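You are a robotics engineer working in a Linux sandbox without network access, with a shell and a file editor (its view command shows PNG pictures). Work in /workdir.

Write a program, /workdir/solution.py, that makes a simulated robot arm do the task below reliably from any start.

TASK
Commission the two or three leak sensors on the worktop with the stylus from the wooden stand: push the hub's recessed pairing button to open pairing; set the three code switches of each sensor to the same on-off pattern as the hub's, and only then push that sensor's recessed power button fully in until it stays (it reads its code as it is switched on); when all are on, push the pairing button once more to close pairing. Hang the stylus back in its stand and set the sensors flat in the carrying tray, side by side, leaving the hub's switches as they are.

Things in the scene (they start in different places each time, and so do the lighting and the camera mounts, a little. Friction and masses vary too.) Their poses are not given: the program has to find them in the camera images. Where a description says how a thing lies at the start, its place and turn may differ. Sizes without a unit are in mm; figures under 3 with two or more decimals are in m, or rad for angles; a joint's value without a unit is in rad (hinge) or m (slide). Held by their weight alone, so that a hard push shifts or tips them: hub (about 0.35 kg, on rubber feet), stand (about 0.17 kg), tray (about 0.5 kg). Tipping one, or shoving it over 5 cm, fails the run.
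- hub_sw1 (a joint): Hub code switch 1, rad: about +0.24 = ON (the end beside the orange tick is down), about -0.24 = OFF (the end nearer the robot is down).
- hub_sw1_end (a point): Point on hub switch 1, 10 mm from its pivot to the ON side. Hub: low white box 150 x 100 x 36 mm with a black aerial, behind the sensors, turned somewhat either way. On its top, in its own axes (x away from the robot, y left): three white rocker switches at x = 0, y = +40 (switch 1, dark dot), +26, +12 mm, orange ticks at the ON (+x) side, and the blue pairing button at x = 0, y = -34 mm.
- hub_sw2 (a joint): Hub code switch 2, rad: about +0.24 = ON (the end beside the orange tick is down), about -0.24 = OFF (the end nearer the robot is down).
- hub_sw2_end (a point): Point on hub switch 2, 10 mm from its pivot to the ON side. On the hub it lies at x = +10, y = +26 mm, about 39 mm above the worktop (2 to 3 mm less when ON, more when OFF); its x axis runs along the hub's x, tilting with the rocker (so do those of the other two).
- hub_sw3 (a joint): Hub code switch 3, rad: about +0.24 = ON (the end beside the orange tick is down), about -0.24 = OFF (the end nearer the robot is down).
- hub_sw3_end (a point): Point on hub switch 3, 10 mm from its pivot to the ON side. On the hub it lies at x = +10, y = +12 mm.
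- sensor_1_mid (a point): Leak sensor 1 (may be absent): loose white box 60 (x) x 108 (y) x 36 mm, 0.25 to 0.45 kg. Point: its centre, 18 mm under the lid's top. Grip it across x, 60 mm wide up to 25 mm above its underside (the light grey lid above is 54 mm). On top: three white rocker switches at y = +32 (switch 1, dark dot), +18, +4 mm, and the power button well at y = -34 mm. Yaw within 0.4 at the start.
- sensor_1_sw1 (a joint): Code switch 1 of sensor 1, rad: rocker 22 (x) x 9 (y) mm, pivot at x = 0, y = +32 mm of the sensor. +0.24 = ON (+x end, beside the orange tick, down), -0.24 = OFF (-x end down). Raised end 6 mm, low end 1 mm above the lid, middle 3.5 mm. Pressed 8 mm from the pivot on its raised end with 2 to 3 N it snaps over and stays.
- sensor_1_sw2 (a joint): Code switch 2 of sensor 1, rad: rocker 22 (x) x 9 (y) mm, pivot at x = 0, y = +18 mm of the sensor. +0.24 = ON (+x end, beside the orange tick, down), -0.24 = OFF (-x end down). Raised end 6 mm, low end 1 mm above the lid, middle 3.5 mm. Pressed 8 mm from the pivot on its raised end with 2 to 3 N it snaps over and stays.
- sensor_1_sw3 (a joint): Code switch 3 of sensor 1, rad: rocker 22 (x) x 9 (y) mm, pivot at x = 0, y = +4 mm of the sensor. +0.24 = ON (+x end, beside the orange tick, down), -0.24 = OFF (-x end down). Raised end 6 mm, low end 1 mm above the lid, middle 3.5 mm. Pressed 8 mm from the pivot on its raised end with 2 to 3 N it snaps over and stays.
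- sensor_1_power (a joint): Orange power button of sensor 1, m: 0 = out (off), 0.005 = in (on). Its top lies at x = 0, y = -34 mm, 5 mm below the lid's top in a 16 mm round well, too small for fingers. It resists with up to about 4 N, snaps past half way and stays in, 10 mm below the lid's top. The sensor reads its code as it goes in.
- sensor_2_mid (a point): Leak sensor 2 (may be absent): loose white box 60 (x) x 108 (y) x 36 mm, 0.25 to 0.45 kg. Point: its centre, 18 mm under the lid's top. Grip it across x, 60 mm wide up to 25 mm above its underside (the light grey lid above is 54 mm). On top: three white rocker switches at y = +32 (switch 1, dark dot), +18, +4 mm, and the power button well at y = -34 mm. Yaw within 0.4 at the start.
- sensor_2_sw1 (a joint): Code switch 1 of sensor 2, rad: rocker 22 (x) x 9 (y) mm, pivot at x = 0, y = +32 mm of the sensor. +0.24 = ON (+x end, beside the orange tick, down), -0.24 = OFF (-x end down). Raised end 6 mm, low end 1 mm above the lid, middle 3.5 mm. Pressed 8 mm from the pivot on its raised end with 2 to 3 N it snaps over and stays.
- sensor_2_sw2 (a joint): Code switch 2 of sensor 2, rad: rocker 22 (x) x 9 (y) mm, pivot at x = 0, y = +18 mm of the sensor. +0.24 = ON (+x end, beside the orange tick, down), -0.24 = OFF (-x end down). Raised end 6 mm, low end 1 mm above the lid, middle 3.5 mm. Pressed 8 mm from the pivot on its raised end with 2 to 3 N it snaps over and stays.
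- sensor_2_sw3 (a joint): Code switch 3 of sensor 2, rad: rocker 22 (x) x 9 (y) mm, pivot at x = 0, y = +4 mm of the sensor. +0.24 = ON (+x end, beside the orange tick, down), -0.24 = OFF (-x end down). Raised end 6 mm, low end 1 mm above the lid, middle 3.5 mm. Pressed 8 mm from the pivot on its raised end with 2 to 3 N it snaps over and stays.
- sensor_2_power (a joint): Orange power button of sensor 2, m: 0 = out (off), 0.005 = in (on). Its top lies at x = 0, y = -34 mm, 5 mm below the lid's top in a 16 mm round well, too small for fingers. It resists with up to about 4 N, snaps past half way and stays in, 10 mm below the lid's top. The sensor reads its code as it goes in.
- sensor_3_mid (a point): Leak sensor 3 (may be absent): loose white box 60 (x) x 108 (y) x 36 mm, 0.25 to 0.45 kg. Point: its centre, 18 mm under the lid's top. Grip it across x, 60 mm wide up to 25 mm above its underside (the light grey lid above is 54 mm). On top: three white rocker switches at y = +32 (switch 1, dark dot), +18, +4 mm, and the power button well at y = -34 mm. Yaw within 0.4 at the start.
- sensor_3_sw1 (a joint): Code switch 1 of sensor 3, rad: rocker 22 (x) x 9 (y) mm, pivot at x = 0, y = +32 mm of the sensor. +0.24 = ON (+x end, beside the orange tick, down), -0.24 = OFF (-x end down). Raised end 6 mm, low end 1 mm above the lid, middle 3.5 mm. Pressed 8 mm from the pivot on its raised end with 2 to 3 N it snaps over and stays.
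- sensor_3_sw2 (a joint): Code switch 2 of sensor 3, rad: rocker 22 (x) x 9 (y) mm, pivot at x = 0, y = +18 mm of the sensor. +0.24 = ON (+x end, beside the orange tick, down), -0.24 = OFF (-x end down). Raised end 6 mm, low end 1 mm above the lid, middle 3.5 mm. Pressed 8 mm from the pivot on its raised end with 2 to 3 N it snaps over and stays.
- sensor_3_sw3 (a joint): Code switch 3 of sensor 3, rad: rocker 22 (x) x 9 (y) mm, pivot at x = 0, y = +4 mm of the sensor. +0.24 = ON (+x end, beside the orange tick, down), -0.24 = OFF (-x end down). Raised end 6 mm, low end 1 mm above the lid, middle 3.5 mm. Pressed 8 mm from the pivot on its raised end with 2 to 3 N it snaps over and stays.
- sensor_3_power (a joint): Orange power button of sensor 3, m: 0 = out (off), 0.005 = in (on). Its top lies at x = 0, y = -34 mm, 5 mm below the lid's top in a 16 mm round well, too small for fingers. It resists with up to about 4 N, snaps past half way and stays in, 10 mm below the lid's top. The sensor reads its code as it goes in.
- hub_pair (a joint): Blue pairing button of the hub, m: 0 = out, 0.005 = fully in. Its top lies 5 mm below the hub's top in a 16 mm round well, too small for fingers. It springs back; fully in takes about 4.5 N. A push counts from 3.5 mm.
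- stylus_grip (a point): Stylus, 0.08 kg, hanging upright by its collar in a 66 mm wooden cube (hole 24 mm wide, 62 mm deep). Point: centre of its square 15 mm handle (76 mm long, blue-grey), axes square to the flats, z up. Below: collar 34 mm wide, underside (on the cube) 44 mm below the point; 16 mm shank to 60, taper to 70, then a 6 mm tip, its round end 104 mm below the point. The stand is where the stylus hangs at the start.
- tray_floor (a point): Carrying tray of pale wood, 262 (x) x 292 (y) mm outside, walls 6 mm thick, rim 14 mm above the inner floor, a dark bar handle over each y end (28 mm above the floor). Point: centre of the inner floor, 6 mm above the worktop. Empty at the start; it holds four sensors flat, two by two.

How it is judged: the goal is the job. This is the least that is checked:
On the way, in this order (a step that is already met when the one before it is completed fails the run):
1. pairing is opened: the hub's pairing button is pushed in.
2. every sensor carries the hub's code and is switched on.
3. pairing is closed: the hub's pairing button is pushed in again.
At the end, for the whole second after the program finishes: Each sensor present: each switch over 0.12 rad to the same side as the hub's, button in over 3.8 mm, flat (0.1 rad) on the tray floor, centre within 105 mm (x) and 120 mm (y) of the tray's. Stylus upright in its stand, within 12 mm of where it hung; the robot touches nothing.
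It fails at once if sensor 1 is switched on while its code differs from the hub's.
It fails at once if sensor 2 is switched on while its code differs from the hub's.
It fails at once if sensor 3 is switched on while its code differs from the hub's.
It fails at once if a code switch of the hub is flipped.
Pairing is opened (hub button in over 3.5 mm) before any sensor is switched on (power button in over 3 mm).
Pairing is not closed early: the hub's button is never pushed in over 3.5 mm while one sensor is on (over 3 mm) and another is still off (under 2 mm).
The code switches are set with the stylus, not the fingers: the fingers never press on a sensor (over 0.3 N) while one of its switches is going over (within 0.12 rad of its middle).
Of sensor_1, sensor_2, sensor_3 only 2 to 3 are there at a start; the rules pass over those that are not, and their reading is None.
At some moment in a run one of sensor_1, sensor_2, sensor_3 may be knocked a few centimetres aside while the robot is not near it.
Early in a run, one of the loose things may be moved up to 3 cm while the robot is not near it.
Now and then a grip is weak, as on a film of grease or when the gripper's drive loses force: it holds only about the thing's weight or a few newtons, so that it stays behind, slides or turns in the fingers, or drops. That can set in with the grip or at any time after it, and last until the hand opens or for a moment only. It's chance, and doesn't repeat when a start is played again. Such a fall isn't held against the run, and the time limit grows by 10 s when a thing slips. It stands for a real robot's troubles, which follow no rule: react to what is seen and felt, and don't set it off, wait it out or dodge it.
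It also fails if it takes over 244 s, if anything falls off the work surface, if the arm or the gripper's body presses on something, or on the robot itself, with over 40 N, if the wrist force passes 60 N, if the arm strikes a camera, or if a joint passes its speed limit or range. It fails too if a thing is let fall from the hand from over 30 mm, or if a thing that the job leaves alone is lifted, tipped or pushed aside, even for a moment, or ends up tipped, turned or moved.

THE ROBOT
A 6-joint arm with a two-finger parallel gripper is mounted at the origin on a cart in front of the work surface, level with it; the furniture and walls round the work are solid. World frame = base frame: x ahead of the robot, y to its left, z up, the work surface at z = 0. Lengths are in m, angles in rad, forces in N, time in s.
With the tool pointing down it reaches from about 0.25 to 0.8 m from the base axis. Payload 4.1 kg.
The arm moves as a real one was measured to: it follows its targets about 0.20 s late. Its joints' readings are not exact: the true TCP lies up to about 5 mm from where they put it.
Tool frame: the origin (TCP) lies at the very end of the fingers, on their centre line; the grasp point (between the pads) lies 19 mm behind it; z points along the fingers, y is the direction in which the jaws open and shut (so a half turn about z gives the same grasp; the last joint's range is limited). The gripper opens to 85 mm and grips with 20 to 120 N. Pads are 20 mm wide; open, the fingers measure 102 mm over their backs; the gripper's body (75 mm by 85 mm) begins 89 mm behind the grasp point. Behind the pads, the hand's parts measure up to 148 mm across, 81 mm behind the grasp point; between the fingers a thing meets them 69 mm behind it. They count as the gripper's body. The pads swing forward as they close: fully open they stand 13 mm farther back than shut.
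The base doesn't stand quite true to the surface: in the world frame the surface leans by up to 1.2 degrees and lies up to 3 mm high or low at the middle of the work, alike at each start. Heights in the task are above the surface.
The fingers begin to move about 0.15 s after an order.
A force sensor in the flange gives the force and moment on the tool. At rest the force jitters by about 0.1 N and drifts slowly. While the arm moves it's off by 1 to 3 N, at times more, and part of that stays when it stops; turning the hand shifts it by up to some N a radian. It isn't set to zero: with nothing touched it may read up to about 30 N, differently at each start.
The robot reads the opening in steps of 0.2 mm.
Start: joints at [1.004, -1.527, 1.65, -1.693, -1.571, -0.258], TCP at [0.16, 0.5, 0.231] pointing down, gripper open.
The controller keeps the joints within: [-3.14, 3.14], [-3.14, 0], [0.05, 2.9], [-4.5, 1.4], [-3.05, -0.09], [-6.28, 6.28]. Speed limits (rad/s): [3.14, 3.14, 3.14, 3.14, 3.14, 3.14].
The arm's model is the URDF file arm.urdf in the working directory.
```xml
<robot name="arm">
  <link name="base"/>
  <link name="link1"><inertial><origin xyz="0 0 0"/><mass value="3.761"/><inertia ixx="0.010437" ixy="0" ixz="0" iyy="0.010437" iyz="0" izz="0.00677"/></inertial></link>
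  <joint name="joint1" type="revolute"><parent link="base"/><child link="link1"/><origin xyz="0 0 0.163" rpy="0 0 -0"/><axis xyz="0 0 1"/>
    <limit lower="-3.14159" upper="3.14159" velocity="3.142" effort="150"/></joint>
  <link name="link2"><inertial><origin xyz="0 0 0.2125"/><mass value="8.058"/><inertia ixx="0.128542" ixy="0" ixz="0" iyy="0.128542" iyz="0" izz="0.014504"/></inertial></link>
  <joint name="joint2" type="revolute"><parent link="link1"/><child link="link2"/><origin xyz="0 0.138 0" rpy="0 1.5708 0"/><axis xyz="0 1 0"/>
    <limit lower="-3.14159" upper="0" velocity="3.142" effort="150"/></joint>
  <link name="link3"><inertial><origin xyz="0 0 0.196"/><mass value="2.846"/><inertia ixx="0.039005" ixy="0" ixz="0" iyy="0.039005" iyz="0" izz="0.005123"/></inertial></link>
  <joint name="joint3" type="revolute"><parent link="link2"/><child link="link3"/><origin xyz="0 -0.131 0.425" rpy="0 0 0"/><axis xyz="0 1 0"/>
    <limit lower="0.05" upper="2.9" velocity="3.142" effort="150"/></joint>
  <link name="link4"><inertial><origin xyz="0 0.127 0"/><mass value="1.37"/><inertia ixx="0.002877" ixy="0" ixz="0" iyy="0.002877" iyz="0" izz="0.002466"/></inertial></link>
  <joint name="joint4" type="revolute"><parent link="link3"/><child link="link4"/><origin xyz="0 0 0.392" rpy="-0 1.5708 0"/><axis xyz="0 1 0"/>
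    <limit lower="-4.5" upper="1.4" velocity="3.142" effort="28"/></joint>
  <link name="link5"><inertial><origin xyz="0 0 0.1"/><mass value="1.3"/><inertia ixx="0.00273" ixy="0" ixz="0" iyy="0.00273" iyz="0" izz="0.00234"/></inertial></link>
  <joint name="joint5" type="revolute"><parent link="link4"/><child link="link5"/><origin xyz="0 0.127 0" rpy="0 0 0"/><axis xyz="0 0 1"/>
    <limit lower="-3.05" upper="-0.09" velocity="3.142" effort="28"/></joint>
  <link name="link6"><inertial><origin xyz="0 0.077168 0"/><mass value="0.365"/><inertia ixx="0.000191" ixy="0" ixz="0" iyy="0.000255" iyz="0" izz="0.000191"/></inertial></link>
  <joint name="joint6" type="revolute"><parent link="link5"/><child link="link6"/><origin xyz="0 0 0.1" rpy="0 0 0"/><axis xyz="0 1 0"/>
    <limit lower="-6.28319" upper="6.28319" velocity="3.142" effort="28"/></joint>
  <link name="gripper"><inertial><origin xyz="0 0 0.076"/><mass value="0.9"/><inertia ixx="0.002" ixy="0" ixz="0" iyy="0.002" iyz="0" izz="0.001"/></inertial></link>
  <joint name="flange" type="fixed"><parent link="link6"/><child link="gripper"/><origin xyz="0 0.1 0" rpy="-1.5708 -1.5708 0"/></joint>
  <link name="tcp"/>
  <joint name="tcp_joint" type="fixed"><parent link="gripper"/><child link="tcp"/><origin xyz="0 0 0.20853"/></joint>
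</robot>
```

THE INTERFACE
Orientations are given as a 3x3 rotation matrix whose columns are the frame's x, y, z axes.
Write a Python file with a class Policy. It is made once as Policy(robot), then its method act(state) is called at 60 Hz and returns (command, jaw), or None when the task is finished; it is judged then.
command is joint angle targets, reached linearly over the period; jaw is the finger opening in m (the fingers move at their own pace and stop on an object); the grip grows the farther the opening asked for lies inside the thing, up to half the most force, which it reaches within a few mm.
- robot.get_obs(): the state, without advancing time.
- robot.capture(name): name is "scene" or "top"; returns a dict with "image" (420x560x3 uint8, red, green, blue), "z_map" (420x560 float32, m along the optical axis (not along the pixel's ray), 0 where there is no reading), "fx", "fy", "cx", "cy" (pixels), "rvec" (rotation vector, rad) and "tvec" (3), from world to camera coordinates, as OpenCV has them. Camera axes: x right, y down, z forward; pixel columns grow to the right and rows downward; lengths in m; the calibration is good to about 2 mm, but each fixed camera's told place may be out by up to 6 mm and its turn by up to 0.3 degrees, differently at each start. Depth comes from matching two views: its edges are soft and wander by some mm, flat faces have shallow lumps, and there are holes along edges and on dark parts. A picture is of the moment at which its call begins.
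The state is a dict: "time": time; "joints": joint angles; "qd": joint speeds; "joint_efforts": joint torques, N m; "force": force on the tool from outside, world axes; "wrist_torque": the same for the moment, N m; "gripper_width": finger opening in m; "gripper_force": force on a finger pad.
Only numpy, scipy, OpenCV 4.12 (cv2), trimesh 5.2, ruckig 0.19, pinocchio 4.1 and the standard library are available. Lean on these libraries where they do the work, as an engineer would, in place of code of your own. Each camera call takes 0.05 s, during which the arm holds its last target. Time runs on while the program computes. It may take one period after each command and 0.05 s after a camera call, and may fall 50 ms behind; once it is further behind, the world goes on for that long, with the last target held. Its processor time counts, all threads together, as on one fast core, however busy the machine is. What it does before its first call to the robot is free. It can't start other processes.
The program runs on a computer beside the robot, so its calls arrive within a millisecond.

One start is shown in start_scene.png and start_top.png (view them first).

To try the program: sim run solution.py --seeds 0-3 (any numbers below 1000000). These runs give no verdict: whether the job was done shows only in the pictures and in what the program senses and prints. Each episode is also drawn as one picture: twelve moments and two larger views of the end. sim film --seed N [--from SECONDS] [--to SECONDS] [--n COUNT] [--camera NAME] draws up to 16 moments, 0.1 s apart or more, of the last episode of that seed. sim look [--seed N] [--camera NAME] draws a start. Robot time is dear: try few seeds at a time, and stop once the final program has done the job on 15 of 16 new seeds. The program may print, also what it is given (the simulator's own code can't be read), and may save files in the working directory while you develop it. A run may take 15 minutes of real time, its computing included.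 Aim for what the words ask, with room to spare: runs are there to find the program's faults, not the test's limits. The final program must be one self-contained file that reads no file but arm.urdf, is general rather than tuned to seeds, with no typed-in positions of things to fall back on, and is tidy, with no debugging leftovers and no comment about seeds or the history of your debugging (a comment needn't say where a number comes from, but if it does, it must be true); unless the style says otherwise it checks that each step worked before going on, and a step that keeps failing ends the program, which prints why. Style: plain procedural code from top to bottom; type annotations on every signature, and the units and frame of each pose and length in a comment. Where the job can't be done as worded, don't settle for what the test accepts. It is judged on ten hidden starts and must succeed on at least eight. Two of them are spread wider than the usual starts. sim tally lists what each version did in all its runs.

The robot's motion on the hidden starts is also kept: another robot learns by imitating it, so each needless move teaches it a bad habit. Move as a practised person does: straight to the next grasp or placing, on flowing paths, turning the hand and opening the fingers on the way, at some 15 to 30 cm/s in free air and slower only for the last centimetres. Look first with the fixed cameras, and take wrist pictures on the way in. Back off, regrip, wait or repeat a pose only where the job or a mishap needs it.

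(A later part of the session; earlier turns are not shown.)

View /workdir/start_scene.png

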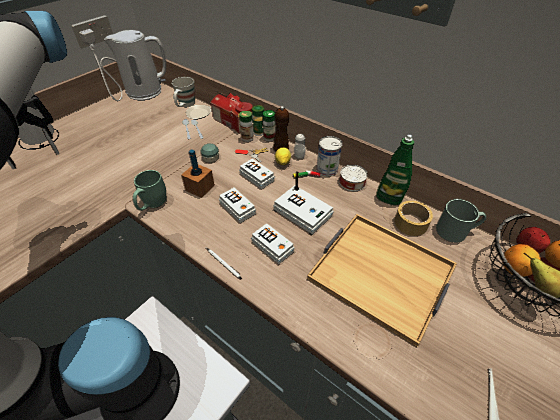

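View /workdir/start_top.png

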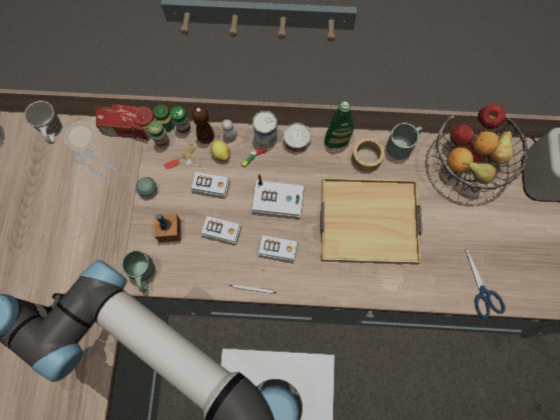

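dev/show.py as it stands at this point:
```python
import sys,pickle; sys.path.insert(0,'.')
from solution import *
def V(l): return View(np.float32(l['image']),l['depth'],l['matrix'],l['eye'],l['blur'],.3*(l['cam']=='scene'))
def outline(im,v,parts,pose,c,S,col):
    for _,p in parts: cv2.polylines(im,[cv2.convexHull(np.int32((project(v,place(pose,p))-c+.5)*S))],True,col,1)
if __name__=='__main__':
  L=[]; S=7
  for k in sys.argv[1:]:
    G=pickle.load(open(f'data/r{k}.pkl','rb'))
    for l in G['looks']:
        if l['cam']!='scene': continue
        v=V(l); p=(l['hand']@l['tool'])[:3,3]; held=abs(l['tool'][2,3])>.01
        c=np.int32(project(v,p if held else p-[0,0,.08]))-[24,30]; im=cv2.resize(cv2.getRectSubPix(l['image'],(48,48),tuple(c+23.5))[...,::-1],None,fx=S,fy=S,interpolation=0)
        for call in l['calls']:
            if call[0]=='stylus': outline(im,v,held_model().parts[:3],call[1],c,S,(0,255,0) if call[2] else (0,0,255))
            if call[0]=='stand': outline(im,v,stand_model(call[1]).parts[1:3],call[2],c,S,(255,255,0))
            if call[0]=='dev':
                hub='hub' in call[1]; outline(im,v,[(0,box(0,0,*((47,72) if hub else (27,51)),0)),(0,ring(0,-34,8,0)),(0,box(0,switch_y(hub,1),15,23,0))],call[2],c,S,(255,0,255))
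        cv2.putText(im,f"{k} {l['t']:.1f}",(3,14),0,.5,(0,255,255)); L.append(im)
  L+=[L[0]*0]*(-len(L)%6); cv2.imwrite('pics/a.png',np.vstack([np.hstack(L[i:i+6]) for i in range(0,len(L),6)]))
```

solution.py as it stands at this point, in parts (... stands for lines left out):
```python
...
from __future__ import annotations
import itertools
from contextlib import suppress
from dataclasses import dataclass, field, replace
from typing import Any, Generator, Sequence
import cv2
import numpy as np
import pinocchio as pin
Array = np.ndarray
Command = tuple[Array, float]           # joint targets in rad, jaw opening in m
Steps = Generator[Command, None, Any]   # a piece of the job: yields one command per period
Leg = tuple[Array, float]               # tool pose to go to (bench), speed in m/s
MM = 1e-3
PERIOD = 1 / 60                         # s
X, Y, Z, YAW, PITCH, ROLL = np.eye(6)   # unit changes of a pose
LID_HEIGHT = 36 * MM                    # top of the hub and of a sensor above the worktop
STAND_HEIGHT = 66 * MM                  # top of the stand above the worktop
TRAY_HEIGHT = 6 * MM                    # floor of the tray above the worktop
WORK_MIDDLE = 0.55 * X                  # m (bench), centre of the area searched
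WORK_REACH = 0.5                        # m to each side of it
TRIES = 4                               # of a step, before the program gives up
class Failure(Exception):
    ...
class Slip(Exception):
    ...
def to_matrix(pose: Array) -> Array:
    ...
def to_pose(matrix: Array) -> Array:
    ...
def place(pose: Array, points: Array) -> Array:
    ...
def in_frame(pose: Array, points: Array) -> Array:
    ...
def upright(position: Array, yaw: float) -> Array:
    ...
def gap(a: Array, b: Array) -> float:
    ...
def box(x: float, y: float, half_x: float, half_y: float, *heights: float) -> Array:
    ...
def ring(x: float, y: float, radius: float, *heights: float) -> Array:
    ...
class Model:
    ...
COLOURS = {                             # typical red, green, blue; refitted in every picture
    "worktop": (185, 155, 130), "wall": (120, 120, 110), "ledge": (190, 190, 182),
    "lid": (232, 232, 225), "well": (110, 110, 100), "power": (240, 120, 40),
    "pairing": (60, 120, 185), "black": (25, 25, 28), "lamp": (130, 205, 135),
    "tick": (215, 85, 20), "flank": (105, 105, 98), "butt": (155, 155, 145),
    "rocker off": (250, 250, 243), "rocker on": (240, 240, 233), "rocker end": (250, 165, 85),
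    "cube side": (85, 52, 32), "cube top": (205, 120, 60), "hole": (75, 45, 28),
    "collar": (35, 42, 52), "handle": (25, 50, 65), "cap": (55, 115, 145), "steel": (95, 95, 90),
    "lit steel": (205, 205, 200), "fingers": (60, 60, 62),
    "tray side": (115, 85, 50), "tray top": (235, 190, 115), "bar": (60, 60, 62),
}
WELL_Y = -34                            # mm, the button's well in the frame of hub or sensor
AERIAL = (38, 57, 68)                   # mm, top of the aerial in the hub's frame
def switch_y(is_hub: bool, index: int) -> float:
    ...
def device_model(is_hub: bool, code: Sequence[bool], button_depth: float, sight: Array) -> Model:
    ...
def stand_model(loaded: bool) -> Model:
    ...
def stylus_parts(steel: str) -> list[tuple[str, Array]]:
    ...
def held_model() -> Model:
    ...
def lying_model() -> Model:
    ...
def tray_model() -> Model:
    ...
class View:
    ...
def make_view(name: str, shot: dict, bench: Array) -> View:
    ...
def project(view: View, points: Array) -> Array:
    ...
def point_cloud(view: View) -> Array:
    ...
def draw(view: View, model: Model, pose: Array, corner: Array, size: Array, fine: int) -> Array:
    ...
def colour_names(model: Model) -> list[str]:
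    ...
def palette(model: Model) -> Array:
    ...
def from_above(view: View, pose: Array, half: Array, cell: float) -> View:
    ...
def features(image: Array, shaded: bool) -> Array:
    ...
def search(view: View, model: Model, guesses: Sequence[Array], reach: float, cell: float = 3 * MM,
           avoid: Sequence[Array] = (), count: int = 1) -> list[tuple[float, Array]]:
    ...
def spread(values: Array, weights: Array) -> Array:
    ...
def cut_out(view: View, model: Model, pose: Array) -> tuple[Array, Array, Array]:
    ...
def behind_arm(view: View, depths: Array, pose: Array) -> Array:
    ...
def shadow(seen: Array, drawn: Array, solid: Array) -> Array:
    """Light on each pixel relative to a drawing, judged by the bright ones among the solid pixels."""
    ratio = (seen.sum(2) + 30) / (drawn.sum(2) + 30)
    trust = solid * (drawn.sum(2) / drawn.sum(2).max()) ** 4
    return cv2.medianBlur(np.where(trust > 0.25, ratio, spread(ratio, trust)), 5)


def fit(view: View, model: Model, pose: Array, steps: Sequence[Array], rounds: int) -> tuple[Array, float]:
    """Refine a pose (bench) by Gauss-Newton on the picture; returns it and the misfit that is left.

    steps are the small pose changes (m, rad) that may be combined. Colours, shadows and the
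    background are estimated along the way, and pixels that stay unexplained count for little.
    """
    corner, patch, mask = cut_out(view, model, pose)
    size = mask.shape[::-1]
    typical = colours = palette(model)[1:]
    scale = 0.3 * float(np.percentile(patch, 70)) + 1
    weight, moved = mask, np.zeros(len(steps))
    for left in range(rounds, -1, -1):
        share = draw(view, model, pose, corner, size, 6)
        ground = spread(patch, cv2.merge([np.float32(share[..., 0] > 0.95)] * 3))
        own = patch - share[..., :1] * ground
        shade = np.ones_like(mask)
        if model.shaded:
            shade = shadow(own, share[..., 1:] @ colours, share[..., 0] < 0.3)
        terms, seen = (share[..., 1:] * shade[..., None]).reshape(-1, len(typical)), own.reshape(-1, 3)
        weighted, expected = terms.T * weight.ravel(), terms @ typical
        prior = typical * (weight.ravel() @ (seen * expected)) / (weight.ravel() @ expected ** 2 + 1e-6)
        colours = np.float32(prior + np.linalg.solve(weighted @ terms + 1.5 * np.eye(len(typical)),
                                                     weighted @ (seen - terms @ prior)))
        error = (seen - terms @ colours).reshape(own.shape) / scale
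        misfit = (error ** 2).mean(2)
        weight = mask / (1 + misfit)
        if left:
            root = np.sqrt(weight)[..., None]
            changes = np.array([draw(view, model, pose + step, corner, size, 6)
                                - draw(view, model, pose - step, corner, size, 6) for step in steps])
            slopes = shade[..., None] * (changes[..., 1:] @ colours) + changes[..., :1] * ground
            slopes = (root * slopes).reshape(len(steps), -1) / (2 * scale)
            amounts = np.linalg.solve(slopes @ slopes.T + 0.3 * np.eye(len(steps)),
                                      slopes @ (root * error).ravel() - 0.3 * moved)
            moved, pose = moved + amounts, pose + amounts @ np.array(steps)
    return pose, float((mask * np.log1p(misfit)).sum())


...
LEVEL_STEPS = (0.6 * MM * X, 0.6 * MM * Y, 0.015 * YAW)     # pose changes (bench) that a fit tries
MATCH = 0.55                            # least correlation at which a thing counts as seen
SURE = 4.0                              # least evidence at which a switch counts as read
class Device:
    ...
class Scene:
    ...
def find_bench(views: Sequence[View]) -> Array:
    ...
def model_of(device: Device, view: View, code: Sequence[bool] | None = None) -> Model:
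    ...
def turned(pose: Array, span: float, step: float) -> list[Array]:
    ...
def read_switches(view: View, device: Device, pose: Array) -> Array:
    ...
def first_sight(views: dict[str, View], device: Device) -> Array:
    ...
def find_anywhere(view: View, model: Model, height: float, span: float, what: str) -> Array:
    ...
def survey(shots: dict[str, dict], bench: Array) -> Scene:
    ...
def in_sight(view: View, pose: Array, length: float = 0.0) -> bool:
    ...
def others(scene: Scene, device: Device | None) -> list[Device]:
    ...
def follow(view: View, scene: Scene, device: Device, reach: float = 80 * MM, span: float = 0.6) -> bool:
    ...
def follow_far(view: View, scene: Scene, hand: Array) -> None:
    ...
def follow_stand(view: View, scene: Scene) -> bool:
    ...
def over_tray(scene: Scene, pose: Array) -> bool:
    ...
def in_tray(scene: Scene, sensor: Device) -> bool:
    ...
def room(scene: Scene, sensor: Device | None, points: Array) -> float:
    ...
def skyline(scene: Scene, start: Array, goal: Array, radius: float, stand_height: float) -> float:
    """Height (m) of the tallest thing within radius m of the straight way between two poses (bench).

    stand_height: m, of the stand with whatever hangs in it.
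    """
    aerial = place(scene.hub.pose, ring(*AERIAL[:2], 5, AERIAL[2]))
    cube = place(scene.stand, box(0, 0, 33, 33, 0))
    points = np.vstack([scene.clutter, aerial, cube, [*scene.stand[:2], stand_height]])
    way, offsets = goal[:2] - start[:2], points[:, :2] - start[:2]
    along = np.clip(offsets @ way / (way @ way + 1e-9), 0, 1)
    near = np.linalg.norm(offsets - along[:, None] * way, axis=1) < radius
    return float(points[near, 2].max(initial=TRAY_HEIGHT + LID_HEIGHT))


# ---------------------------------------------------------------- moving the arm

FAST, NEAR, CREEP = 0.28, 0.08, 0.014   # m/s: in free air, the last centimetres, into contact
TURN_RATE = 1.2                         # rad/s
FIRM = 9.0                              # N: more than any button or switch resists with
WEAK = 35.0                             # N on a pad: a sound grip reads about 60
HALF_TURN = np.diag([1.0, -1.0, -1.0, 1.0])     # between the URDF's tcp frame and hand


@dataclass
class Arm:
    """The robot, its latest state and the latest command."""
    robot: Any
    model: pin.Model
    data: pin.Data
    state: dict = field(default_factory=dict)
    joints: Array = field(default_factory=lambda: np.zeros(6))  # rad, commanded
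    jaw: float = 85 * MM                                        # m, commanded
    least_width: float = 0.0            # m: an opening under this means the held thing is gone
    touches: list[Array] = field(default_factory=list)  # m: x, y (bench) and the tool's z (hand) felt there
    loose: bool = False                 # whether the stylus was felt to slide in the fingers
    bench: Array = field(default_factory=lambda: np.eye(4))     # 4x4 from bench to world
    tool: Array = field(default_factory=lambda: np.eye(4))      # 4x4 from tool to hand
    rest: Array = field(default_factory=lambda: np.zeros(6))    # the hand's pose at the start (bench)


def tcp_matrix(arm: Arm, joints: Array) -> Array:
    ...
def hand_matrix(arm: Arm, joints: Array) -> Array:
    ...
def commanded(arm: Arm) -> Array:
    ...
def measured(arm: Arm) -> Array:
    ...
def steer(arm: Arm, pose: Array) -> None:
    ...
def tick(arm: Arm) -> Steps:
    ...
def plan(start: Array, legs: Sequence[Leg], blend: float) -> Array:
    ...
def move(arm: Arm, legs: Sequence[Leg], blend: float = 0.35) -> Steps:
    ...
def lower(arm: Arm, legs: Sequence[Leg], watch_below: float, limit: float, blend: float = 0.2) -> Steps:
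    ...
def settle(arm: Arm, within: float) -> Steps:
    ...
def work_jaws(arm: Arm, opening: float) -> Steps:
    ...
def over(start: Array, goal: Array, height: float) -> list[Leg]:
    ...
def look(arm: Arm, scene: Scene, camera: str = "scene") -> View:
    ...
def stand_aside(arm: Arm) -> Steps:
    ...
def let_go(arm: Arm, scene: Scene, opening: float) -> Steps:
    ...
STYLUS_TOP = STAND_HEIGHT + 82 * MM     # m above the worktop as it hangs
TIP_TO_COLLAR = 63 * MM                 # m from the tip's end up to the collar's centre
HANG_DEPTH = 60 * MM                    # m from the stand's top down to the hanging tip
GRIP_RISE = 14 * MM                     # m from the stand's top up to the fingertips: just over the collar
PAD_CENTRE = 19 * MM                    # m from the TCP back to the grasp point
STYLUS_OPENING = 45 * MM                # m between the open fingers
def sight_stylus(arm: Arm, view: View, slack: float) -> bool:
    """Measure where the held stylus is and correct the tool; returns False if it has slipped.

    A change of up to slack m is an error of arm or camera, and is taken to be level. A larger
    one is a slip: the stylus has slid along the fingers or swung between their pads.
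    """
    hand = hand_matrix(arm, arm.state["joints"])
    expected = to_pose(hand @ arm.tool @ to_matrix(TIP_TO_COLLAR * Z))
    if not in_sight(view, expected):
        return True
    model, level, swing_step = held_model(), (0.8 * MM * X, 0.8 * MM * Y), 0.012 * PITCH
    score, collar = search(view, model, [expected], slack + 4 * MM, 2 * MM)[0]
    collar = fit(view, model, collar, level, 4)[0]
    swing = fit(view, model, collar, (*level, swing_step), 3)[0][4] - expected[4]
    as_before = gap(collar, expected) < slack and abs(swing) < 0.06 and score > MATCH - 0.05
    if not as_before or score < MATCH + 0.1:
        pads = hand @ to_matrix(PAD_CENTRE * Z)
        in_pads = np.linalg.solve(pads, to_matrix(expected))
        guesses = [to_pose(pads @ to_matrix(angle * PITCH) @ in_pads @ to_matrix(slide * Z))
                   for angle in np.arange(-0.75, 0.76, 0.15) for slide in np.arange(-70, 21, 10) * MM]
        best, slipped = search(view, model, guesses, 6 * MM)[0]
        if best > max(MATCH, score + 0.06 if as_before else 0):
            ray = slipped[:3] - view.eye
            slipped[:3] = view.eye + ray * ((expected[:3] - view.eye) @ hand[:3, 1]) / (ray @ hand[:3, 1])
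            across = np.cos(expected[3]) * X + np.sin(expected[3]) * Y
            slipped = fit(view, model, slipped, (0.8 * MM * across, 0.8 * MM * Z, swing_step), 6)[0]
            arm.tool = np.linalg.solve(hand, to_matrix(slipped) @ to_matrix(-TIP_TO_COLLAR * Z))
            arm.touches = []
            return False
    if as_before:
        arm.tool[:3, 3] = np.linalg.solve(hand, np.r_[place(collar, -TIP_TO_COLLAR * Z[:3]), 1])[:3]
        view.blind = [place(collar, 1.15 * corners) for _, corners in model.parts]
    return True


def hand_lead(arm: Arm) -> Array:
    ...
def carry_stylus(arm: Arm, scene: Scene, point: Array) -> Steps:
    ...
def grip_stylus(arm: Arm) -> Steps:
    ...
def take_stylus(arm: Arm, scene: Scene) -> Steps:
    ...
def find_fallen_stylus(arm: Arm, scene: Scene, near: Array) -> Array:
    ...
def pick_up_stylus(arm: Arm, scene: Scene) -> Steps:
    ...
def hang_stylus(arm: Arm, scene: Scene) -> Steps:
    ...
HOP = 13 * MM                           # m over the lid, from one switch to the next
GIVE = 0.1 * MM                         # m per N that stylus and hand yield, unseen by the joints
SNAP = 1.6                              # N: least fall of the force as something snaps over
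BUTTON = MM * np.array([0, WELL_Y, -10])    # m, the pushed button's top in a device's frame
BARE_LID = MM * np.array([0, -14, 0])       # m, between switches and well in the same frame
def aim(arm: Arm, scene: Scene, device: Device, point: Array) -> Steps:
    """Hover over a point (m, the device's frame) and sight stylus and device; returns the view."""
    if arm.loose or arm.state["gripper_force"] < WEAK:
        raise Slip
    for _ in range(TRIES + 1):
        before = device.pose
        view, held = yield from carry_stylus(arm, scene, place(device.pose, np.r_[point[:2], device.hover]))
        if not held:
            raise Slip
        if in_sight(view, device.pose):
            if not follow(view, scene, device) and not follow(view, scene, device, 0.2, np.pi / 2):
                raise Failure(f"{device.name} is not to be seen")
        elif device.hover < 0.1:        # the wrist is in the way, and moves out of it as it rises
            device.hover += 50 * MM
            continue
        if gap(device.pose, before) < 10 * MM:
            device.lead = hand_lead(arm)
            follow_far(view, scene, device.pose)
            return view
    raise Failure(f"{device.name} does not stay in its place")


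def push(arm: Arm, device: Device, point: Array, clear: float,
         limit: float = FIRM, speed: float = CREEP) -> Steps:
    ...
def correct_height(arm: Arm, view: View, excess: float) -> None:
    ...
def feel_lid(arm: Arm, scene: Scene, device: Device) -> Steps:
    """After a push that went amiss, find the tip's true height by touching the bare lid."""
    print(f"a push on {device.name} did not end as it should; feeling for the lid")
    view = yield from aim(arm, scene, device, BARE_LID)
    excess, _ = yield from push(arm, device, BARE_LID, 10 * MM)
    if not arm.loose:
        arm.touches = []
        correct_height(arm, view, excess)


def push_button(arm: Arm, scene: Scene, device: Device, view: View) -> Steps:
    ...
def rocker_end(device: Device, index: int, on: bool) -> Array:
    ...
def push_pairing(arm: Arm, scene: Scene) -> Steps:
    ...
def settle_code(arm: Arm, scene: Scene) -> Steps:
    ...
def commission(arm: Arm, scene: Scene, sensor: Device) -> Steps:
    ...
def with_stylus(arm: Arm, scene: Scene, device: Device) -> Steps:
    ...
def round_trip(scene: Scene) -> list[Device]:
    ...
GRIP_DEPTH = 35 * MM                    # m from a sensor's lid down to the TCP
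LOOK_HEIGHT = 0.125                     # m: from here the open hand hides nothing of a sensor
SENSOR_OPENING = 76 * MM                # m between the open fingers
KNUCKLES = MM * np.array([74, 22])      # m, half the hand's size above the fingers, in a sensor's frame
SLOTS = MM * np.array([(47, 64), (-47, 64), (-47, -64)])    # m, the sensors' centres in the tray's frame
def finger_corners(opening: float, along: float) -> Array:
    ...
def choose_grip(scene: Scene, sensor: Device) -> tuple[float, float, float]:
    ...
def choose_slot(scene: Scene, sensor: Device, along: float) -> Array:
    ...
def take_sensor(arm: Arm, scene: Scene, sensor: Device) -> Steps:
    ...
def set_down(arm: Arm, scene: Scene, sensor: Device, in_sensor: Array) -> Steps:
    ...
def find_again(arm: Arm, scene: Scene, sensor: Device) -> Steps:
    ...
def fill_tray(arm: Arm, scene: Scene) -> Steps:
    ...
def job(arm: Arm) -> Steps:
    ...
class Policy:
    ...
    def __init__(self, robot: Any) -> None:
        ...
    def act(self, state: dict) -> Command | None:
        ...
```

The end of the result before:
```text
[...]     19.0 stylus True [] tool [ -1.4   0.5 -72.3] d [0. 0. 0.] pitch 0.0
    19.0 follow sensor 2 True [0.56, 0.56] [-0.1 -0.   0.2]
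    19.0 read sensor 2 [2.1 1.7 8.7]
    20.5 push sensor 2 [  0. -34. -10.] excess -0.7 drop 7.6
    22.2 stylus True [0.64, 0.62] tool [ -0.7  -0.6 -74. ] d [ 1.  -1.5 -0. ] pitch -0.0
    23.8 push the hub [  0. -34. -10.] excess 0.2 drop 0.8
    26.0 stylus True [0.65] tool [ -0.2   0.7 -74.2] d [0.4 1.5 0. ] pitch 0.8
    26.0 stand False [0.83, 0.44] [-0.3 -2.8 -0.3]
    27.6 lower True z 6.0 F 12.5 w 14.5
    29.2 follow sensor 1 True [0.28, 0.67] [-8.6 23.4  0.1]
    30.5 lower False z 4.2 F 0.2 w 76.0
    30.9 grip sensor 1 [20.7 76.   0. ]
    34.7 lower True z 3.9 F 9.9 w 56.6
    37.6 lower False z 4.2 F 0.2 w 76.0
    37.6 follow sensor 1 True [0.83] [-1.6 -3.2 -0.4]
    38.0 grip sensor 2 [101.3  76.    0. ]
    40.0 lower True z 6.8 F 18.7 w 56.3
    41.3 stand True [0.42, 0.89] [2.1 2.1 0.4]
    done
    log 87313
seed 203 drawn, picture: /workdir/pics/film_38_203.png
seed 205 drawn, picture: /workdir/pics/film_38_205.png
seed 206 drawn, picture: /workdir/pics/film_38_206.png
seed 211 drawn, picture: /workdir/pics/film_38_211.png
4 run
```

```bash
cd /workdir && cat > dev/t16.py <<'E'
import sys,pickle; sys.path.insert(0,'.')
from solution import *
from show import V,outline
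L=[]
for k,ts in (('59501',(7.5,29.5,23.4)),('87313',(7.2,16.0,19.0))):
    G=pickle.load(open(f'data/r{k}.pkl','rb'))
    for t in ts:
        l=min(G['looks'],key=lambda l:abs(l['t']-t)); v=V(l); S=7
        e=to_pose(l['hand']@l['tool']@to_matrix(TIP_TO_COLLAR*Z))
        c=np.int32(project(v,e[:3]))-[42,35]; im=cv2.resize(cv2.getRectSubPix(l['image'],(84,84),tuple(c+41.5))[...,::-1],None,fx=S,fy=S,interpolation=0)
        outline(im,v,held_model().parts,e,c,S,(0,255,0)); L.append(im)
cv2.imwrite('pics/a.png',np.vstack([np.hstack(L[:3]),np.hstack(L[3:])]))
E
python dev/t16.py
```

View /workdir/pics/a.png

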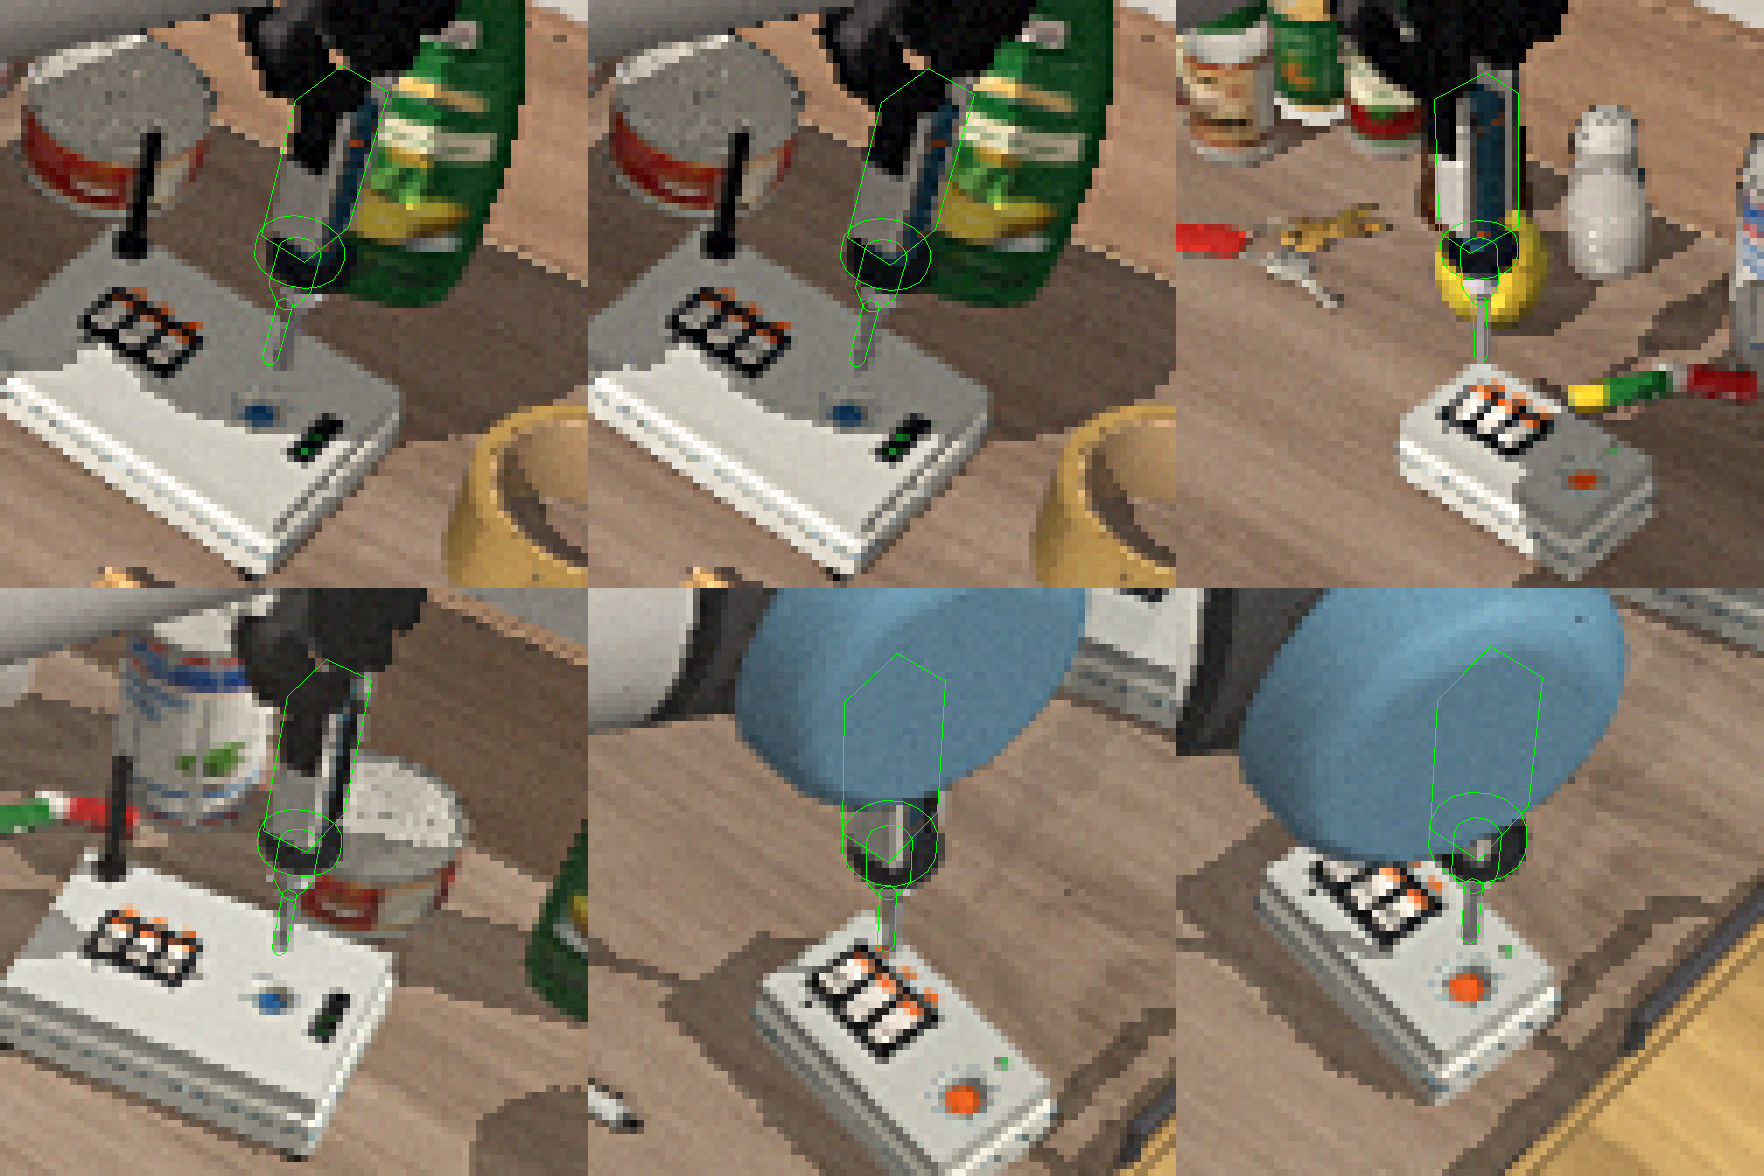

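```bash
cd /workdir && cat > dev/t17.py <<'E'
import sys,pickle,glob,inspect; sys.path.insert(0,'.')
import solution as S
from solution import *
from show import V,outline
np.set_printoptions(precision=1,suppress=True,linewidth=250)
src=inspect.getsource(S.fit).replace('def fit(','def fit2(').replace('rounds: int)','rounds: int, back=None)')
src=src.replace("    size = mask.shape[::-1]\n","    size = mask.shape[::-1]\n    bk=back[corner[1]:corner[1]+size[1],corner[0]:corner[0]+size[0]]+10\n")
src=src.replace("ground = spread(patch, cv2","ground = -10+bk*spread((patch+10)/bk, cv2")
exec(src,S.__dict__)
level=(0.8*MM*X,0.8*MM*Y); L=[]
for k in ('59501','87313','56019','88911'):
    G=pickle.load(open(f'data/r{k}.pkl','rb')); back=np.float32(G['shots']['scene']['image'])
    for l in G['looks']:
        if not any(c[0]=='stylus' for c in l['calls']): continue
        v=V(l); e=to_pose(l['hand']@l['tool']@to_matrix(TIP_TO_COLLAR*Z)); m=held_model()
        sc,c0=search(v,m,[e],.012,.002)[0]
        a=fit(v,m,c0,level,4)[0]; a2=fit(v,m,e,level,8)[0]; b=S.fit2(v,m,c0,level,4,back)[0]; b2=S.fit2(v,m,e,level,8,back)[0]
        print(k,round(l['t'],1),round(sc,2),*[(x-e)[:2]*1e3 for x in (c0,a,a2,b,b2)])
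        if gap(a,b2)>.001:
            Sx=9;c=np.int32(project(v,e[:3]))-[20,15]; im=cv2.resize(cv2.getRectSubPix(l['image'],(40,40),tuple(c+19.5))[...,::-1],None,fx=Sx,fy=Sx,interpolation=0)
            outline(im,v,m.parts[:3:2],a,c,Sx,(0,255,0)); outline(im,v,m.parts[:3:2],b2,c,Sx,(0,0,255)); cv2.putText(im,f"{k} {l['t']:.1f}",(3,14),0,.5,(0,255,255)); L.append(im)
L+=[L[0]*0]*(-len(L)%5); cv2.imwrite('pics/a.png',np.vstack([np.hstack(L[i:i+5]) for i in range(0,len(L),5)]))
E
python dev/t17.py
```

View /workdir/pics/a.png

```text
59501 4.9 0.75 [4.3 1.2] [3.2 0.5] [3.  0.3] [3.2 0.3] [2.5 0.3]
59501 7.5 0.55 [ 0.8 -6.3] [ 1.  -5.1] [ 1.5 -4.2] [ 1.1 -4.8] [ 1.8 -3.9]
59501 10.8 0.82 [0. 0.] [-0.7  1.1] [-0.8  1.2] [-0.8  1. ] [-0.9  1.1]
59501 13.8 0.73 [-0.4 -2. ] [-0.  -0.7] [-0.  -0.7] [ 0.  -0.7] [-0.  -0.7]
59501 17.2 0.76 [0.8 3.9] [-0.4  4.4] [-0.5  4.3] [-0.5  4.4] [-0.6  4.3]
59501 20.2 0.82 [ 2.  -0.4] [ 0.4 -1. ] [ 0.2 -1. ] [ 0.6 -1. ] [ 0.4 -0.9]
59501 23.4 0.69 [4.3 1.2] [2.5 0.8] [2.  0.4] [2.2 0.7] [2.  0.6]
59501 26.3 0.74 [-0.4 -2. ] [-0.9 -1.3] [-1.  -1.4] [-0.9 -1.5] [-1.  -1.4]
59501 29.5 0.55 [-0.8 -3.9] [ 0.1 -2.7] [ 0.3 -2. ] [ 0.2 -2.6] [ 0.3 -2. ]
59501 33.9 0.77 [-0.8  6.3] [-0.8  6. ] [-0.8  5.6] [-1.2  5.6] [-0.5  3.6]
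87313 5.1 0.72 [0. 0.] [ 0.1 -0. ] [ 0.1 -0. ] [-0.  -0.1] [ 0.  -0.1]
87313 7.2 0.63 [-0. -2.] [ 1.5 -0.3] [ 1.5 -0.2] [ 1.6 -0.2] [ 1.7 -0.1]
87313 10.9 0.8 [-2.  0.] [-1.7  0.2] [-1.6  0.3] [-1.6  0.3] [-1.5  0.5]
87313 12.7 0.89 [0. 0.] [0.4 0.6] [0.4 0.6] [0.4 0.6] [0.3 0.6]
87313 16.0 0.78 [-0. -2.] [-0.1 -2.3] [-0.1 -2.2] [-0.1 -2.4] [-0.1 -2.4]
87313 19.0 0.66 [-0. -2.] [ 0.  -0.4] [ 0.  -0.4] [-0.1 -0.4] [-0.1 -0.4]
87313 22.2 0.64 [0. 0.] [1.5 1. ] [1.6 1. ] [1.4 1.1] [1.4 1.1]
87313 26.0 0.65 [-2.  0.] [-1.5  0.4] [-1.4  0.5] [-1.6  0.3] [-1.4  0.3]
56019 4.7 0.91 [0. 0.] [0.6 0.1] [0.6 0.1] [0.5 0.2] [0.5 0.2]
56019 7.0 0.69 [ 0.9 -4.4] [ 0.  -3.7] [ 0.3 -3.3] [-0.1 -3.7] [ 0.1 -3.4]
56019 10.5 0.87 [3.  3.3] [2.2 2.6] [1.8 2.2] [2.2 2.5] [1.8 2.1]
56019 13.5 0.8 [0. 0.] [-0.5 -0.2] [-0.5 -0.2] [-0.6 -0.3] [-0.7 -0.3]
56019 16.2 0.84 [0. 0.] [0.2 0.6] [0.2 0.6] [0.2 0.5] [0.2 0.5]
56019 20.2 0.7 [0. 0.] [-0.5 -0.9] [-0.5 -1. ] [-0.3 -0.4] [-0.3 -0.4]
56019 23.1 0.89 [-2.5 -1.4] [-1.7 -1.3] [-1.6 -1.2] [-1.6 -1.4] [-1.5 -1.4]
56019 27.2 0.86 [-2.5 -1.4] [-0.4 -0.5] [-0.3 -0.5] [-0.5 -0.6] [-0.4 -0.6]
56019 30.0 0.7 [-0.5 -1.9] [ 0.2 -0.6] [ 0.4 -0.4] [ 0.1 -0.5] [ 0.2 -0.4]
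56019 33.9 0.93 [3.5 5.3] [2.8 5.3] [2.5 4.8] [2.6 5.2] [2.2 4.6]
88911 4.5 0.85 [7.3 3.9] [6.1 3.8] [5.9 3.4] [5.9 3.6] [5.3 3.1]
88911 6.5 0.81 [ 0.5 -1.9] [ 1.4 -1.3] [ 1.5 -1.2] [ 1.4 -1.3] [ 1.5 -1.2]
88911 9.3 0.85 [0. 0.] [-0.2  0.4] [-0.1  0.5] [-0.3  0.3] [-0.4  0.3]
88911 12.3 0.74 [0. 0.] [-0.2 -0.1] [-0.2 -0.1] [0.2 0.1] [0.3 0.2]
88911 15.6 0.75 [0. 0.] [-0.   1.3] [-0.   1.3] [-0.1  1.2] [-0.1  1.2]
88911 17.5 0.85 [0. 0.] [0.2 0. ] [0.3 0.1] [0.3 0.2] [0.3 0.2]
88911 20.8 0.81 [-1.5 -2.4] [-0.5 -1.8] [-0.  -1.5] [-0.3 -1.8] [ 0.  -1.5]
88911 24.4 0.84 [1.5 2.4] [-0.1  1.6] [-0.2  1.6] [-0.2  1.7] [-0.3  1.6]
```

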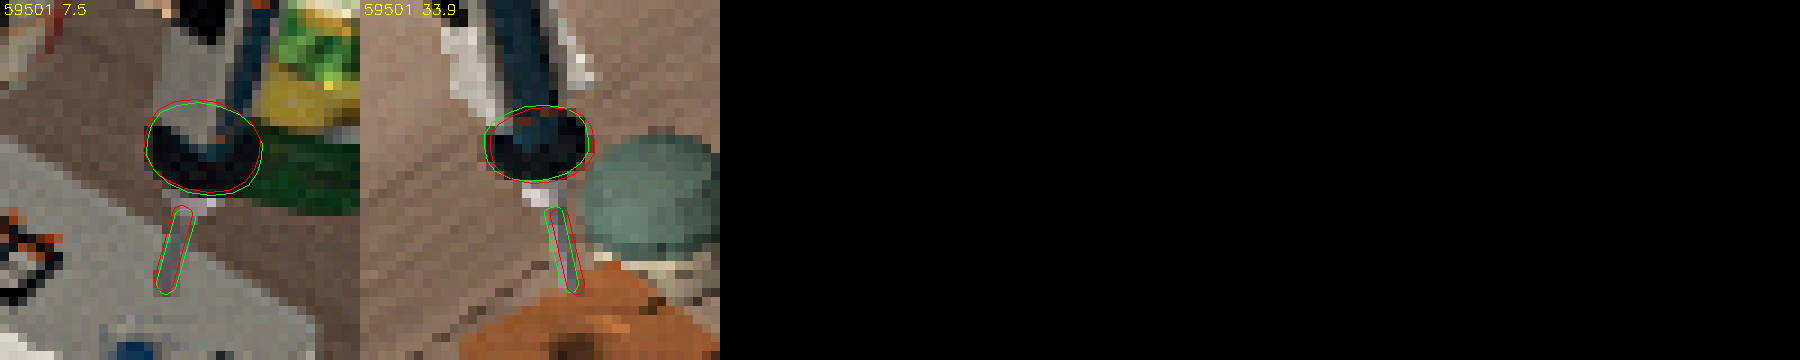

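```bash
cd /workdir && python - <<'E'
s=open('solution.py').read()
def rep(a,b,n=1):
    global s
    assert s.count(a)==n,(a,s.count(a))
    s=s.replace(a,b)
rep('''score > MATCH - 0.05
''','''score > MATCH - 0.1
''')
rep('''        if best > max(MATCH, score + 0.06 if as_before else 0):
''','''        apart = project(view, place(slipped, model.focus)) - project(view, place(collar, model.focus))
        if best > MATCH and (not as_before or best > score + 0.06 and np.abs(apart).max() > 3):
''')
rep('''        view.blind = [place(collar''','''        arm.sighted = collar
        view.blind = [place(collar''')
rep('''    rest: Array = field(default_factory=lambda: np.zeros(6))    # the hand's pose at the start (bench)
''','''    rest: Array = field(default_factory=lambda: np.zeros(6))    # the hand's pose at the start (bench)
    sighted: Array = field(default_factory=lambda: np.zeros(6))  # the collar's pose (bench) when last seen
''')
rep('''        if in_sight(view, device.pose):
            if not follow(view, scene, device) and not follow(view, scene, device, 0.2, np.pi / 2):
                raise Failure(f"{device.name} is not to be seen")
        elif device.hover < 0.1:        # the wrist is in the way, and moves out of it as it rises
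            device.hover += 50 * MM
            continue
''','''        visible = in_sight(view, device.pose)
        if not (visible and gap(arm.sighted, device.pose) < 0.11) and device.hover < 0.1:
            device.hover += 50 * MM     # the wrist is in the way, and moves out of it as it rises
            continue
        if visible and not (follow(view, scene, device) or follow(view, scene, device, 0.2, np.pi / 2)):
            raise Failure(f"{device.name} is not to be seen")
''')
rep('''    view = yield from aim(arm, scene, device, BARE_LID)
''','''    device.hover += 12 * MM             # for a fresh view
    view = yield from aim(arm, scene, device, BARE_LID)
''')
open('solution.py','w').write(s)
E
sed -n '/^def aim/,/^def push(/p' solution.py; awk 'length>108{print FNR": "$0}' solution.py; sim run solution.py --seeds 300-303 2>&1 | cut -c1-200
```

```text
def aim(arm: Arm, scene: Scene, device: Device, point: Array) -> Steps:
    """Hover over a point (m, the device's frame) and sight stylus and device; returns the view."""
    if arm.loose or arm.state["gripper_force"] < WEAK:
        raise Slip
    for _ in range(TRIES + 1):
        before = device.pose
        view, held = yield from carry_stylus(arm, scene, place(device.pose, np.r_[point[:2], device.hover]))
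        if not held:
            raise Slip
        visible = in_sight(view, device.pose)
        if not (visible and gap(arm.sighted, device.pose) < 0.11) and device.hover < 0.1:
            device.hover += 50 * MM     # the wrist is in the way, and moves out of it as it rises
            continue
        if visible and not (follow(view, scene, device) or follow(view, scene, device, 0.2, np.pi / 2)):
            raise Failure(f"{device.name} is not to be seen")
        if gap(device.pose, before) < 10 * MM:
            device.lead = hand_lead(arm)
            follow_far(view, scene, device.pose)
            return view
    raise Failure(f"{device.name} does not stay in its place")


def push(arm: Arm, device: Device, point: Array, clear: float,
seed 300: ran (55.97 s, 1.15 s of it while the program computed)
  peaks (forces smoothed over 0.04 s; joint_speed as a share of its limit): {'wrist_N': 19.47, 'joint_speed': 0.38}
  printed:
    done
seed 301: ran (57.93 s, 1.23 s of it while the program computed)
  peaks (forces smoothed over 0.04 s; joint_speed as a share of its limit): {'wrist_N': 24.64, 'joint_speed': 0.36}
  printed:
    the stylus has slipped; taking it afresh
    no hold of sensor 1; looking for it
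    no hold of sensor 1; looking for it
    done
seed 302: ran (41.93 s, 0.93 s of it while the program computed)
  peaks (forces smoothed over 0.04 s; joint_speed as a share of its limit): {'wrist_N': 22.92, 'joint_speed': 0.37}
  printed:
    done
seed 303: ran (56.27 s, 1.0 s of it while the program computed)
  peaks (forces smoothed over 0.04 s; joint_speed as a share of its limit): {'wrist_N': 20.87, 'joint_speed': 0.33}
  printed:
    done
seed 300 drawn, picture: /workdir/pics/film_42_300.png
seed 301 drawn, picture: /workdir/pics/film_42_301.png
seed 302 drawn, picture: /workdir/pics/film_42_302.png
seed 303 drawn, picture: /workdir/pics/film_42_303.png
4 run
```

View /workdir/pics/film_42_301.png

```bash
cd /workdir && sim tally | tail -2; sim film --seed 301 --from 35 --to 52 --n 16
```

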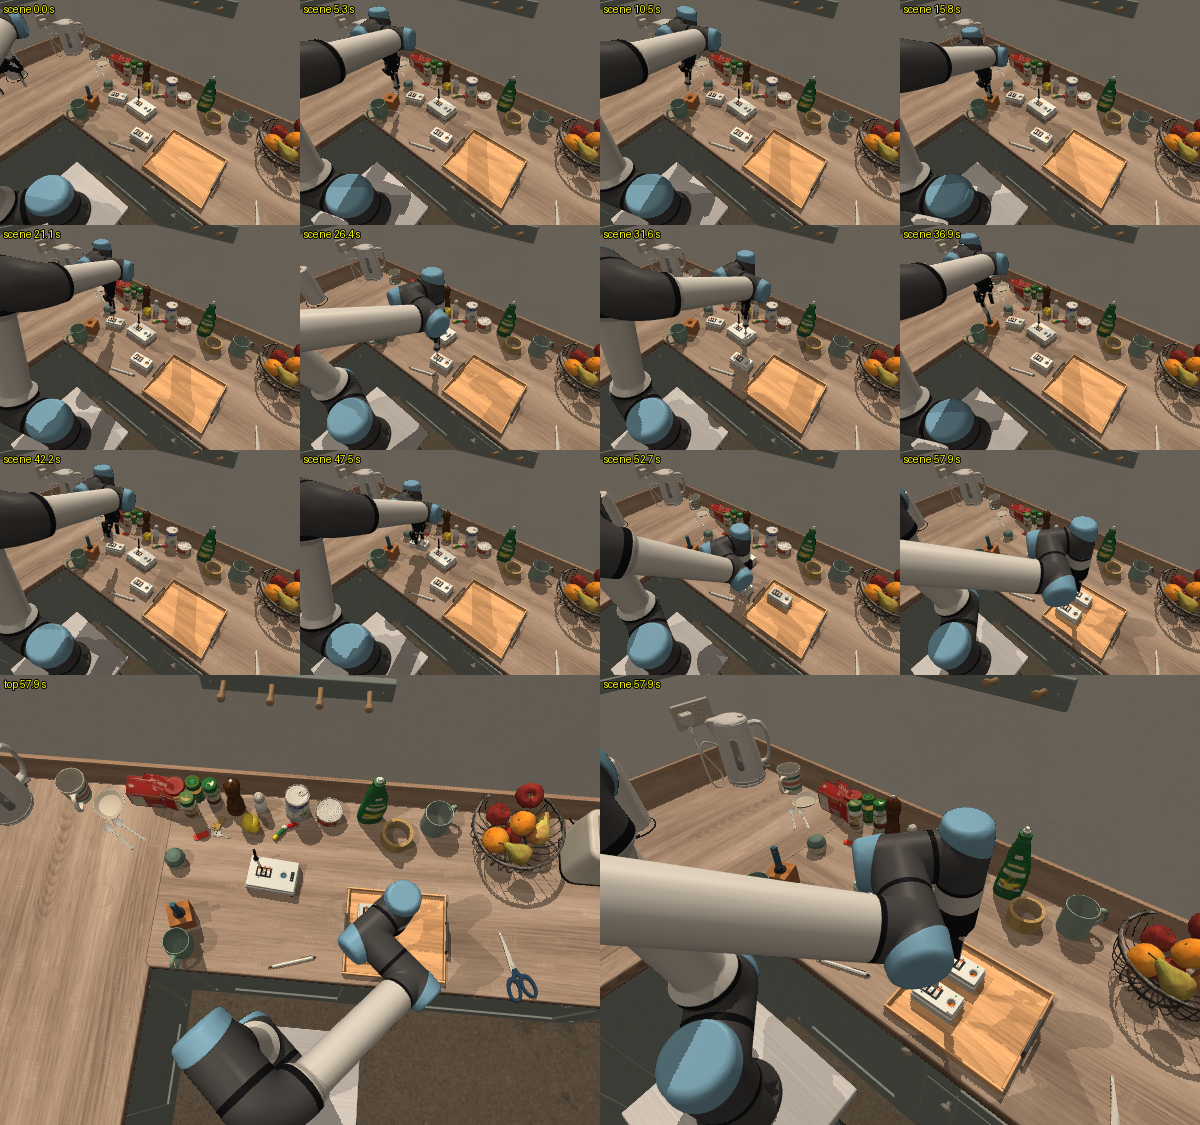

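```text
version 10, dev/run.py: 4 runs, on seeds 203,205-206,211; peak wrist force 26 N, highest fall 0 mm, largest shift of a thing to be left alone 3 mm
version 11, solution.py as it stands: 4 runs, on seeds 300-303; peak wrist force 25 N, highest fall 0 mm, largest shift of a thing to be left alone 3 mm
picture: /workdir/pics/part_6_301.png
```

View /workdir/pics/part_6_301.png

```bash
cd /workdir && sim film --seed 301 --from 4 --to 17 --n 16
```

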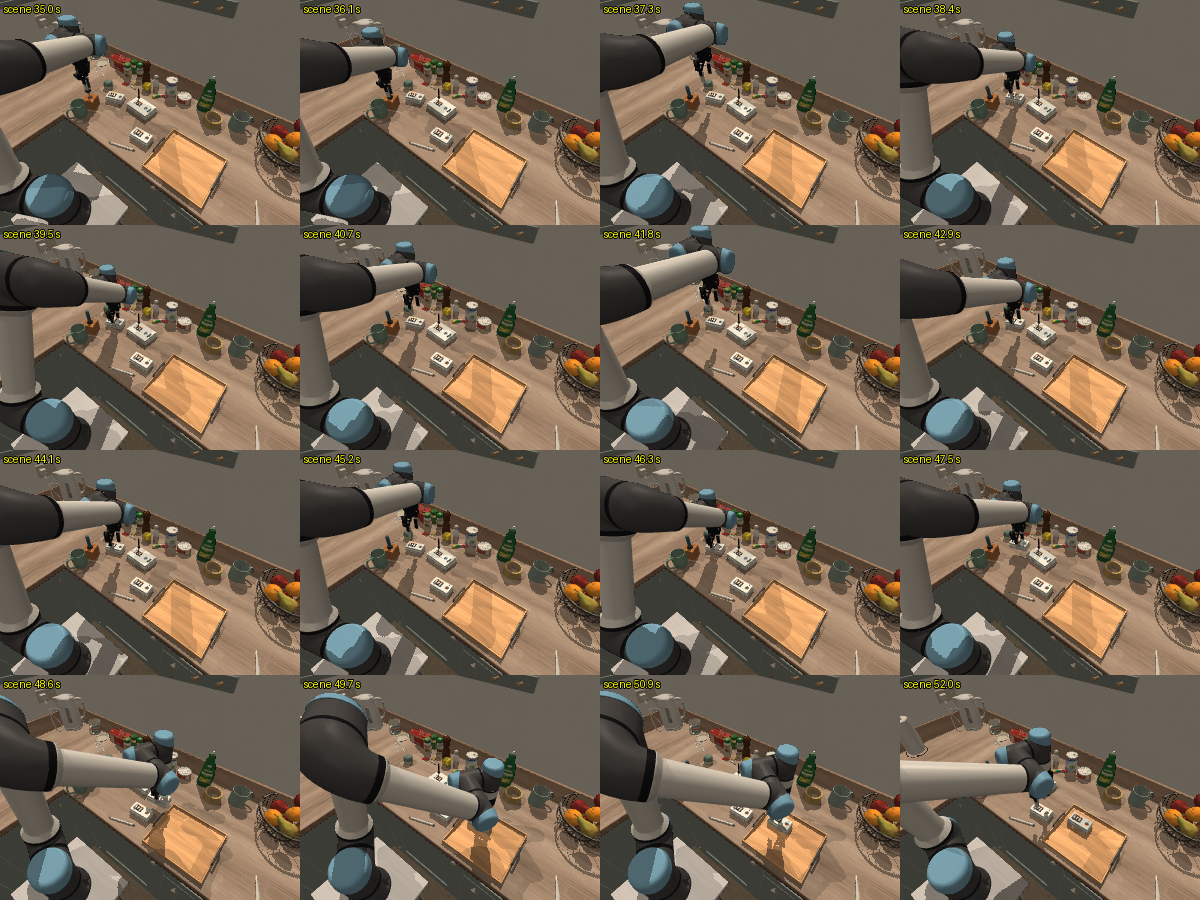

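```text
picture: /workdir/pics/part_7_301.png
```

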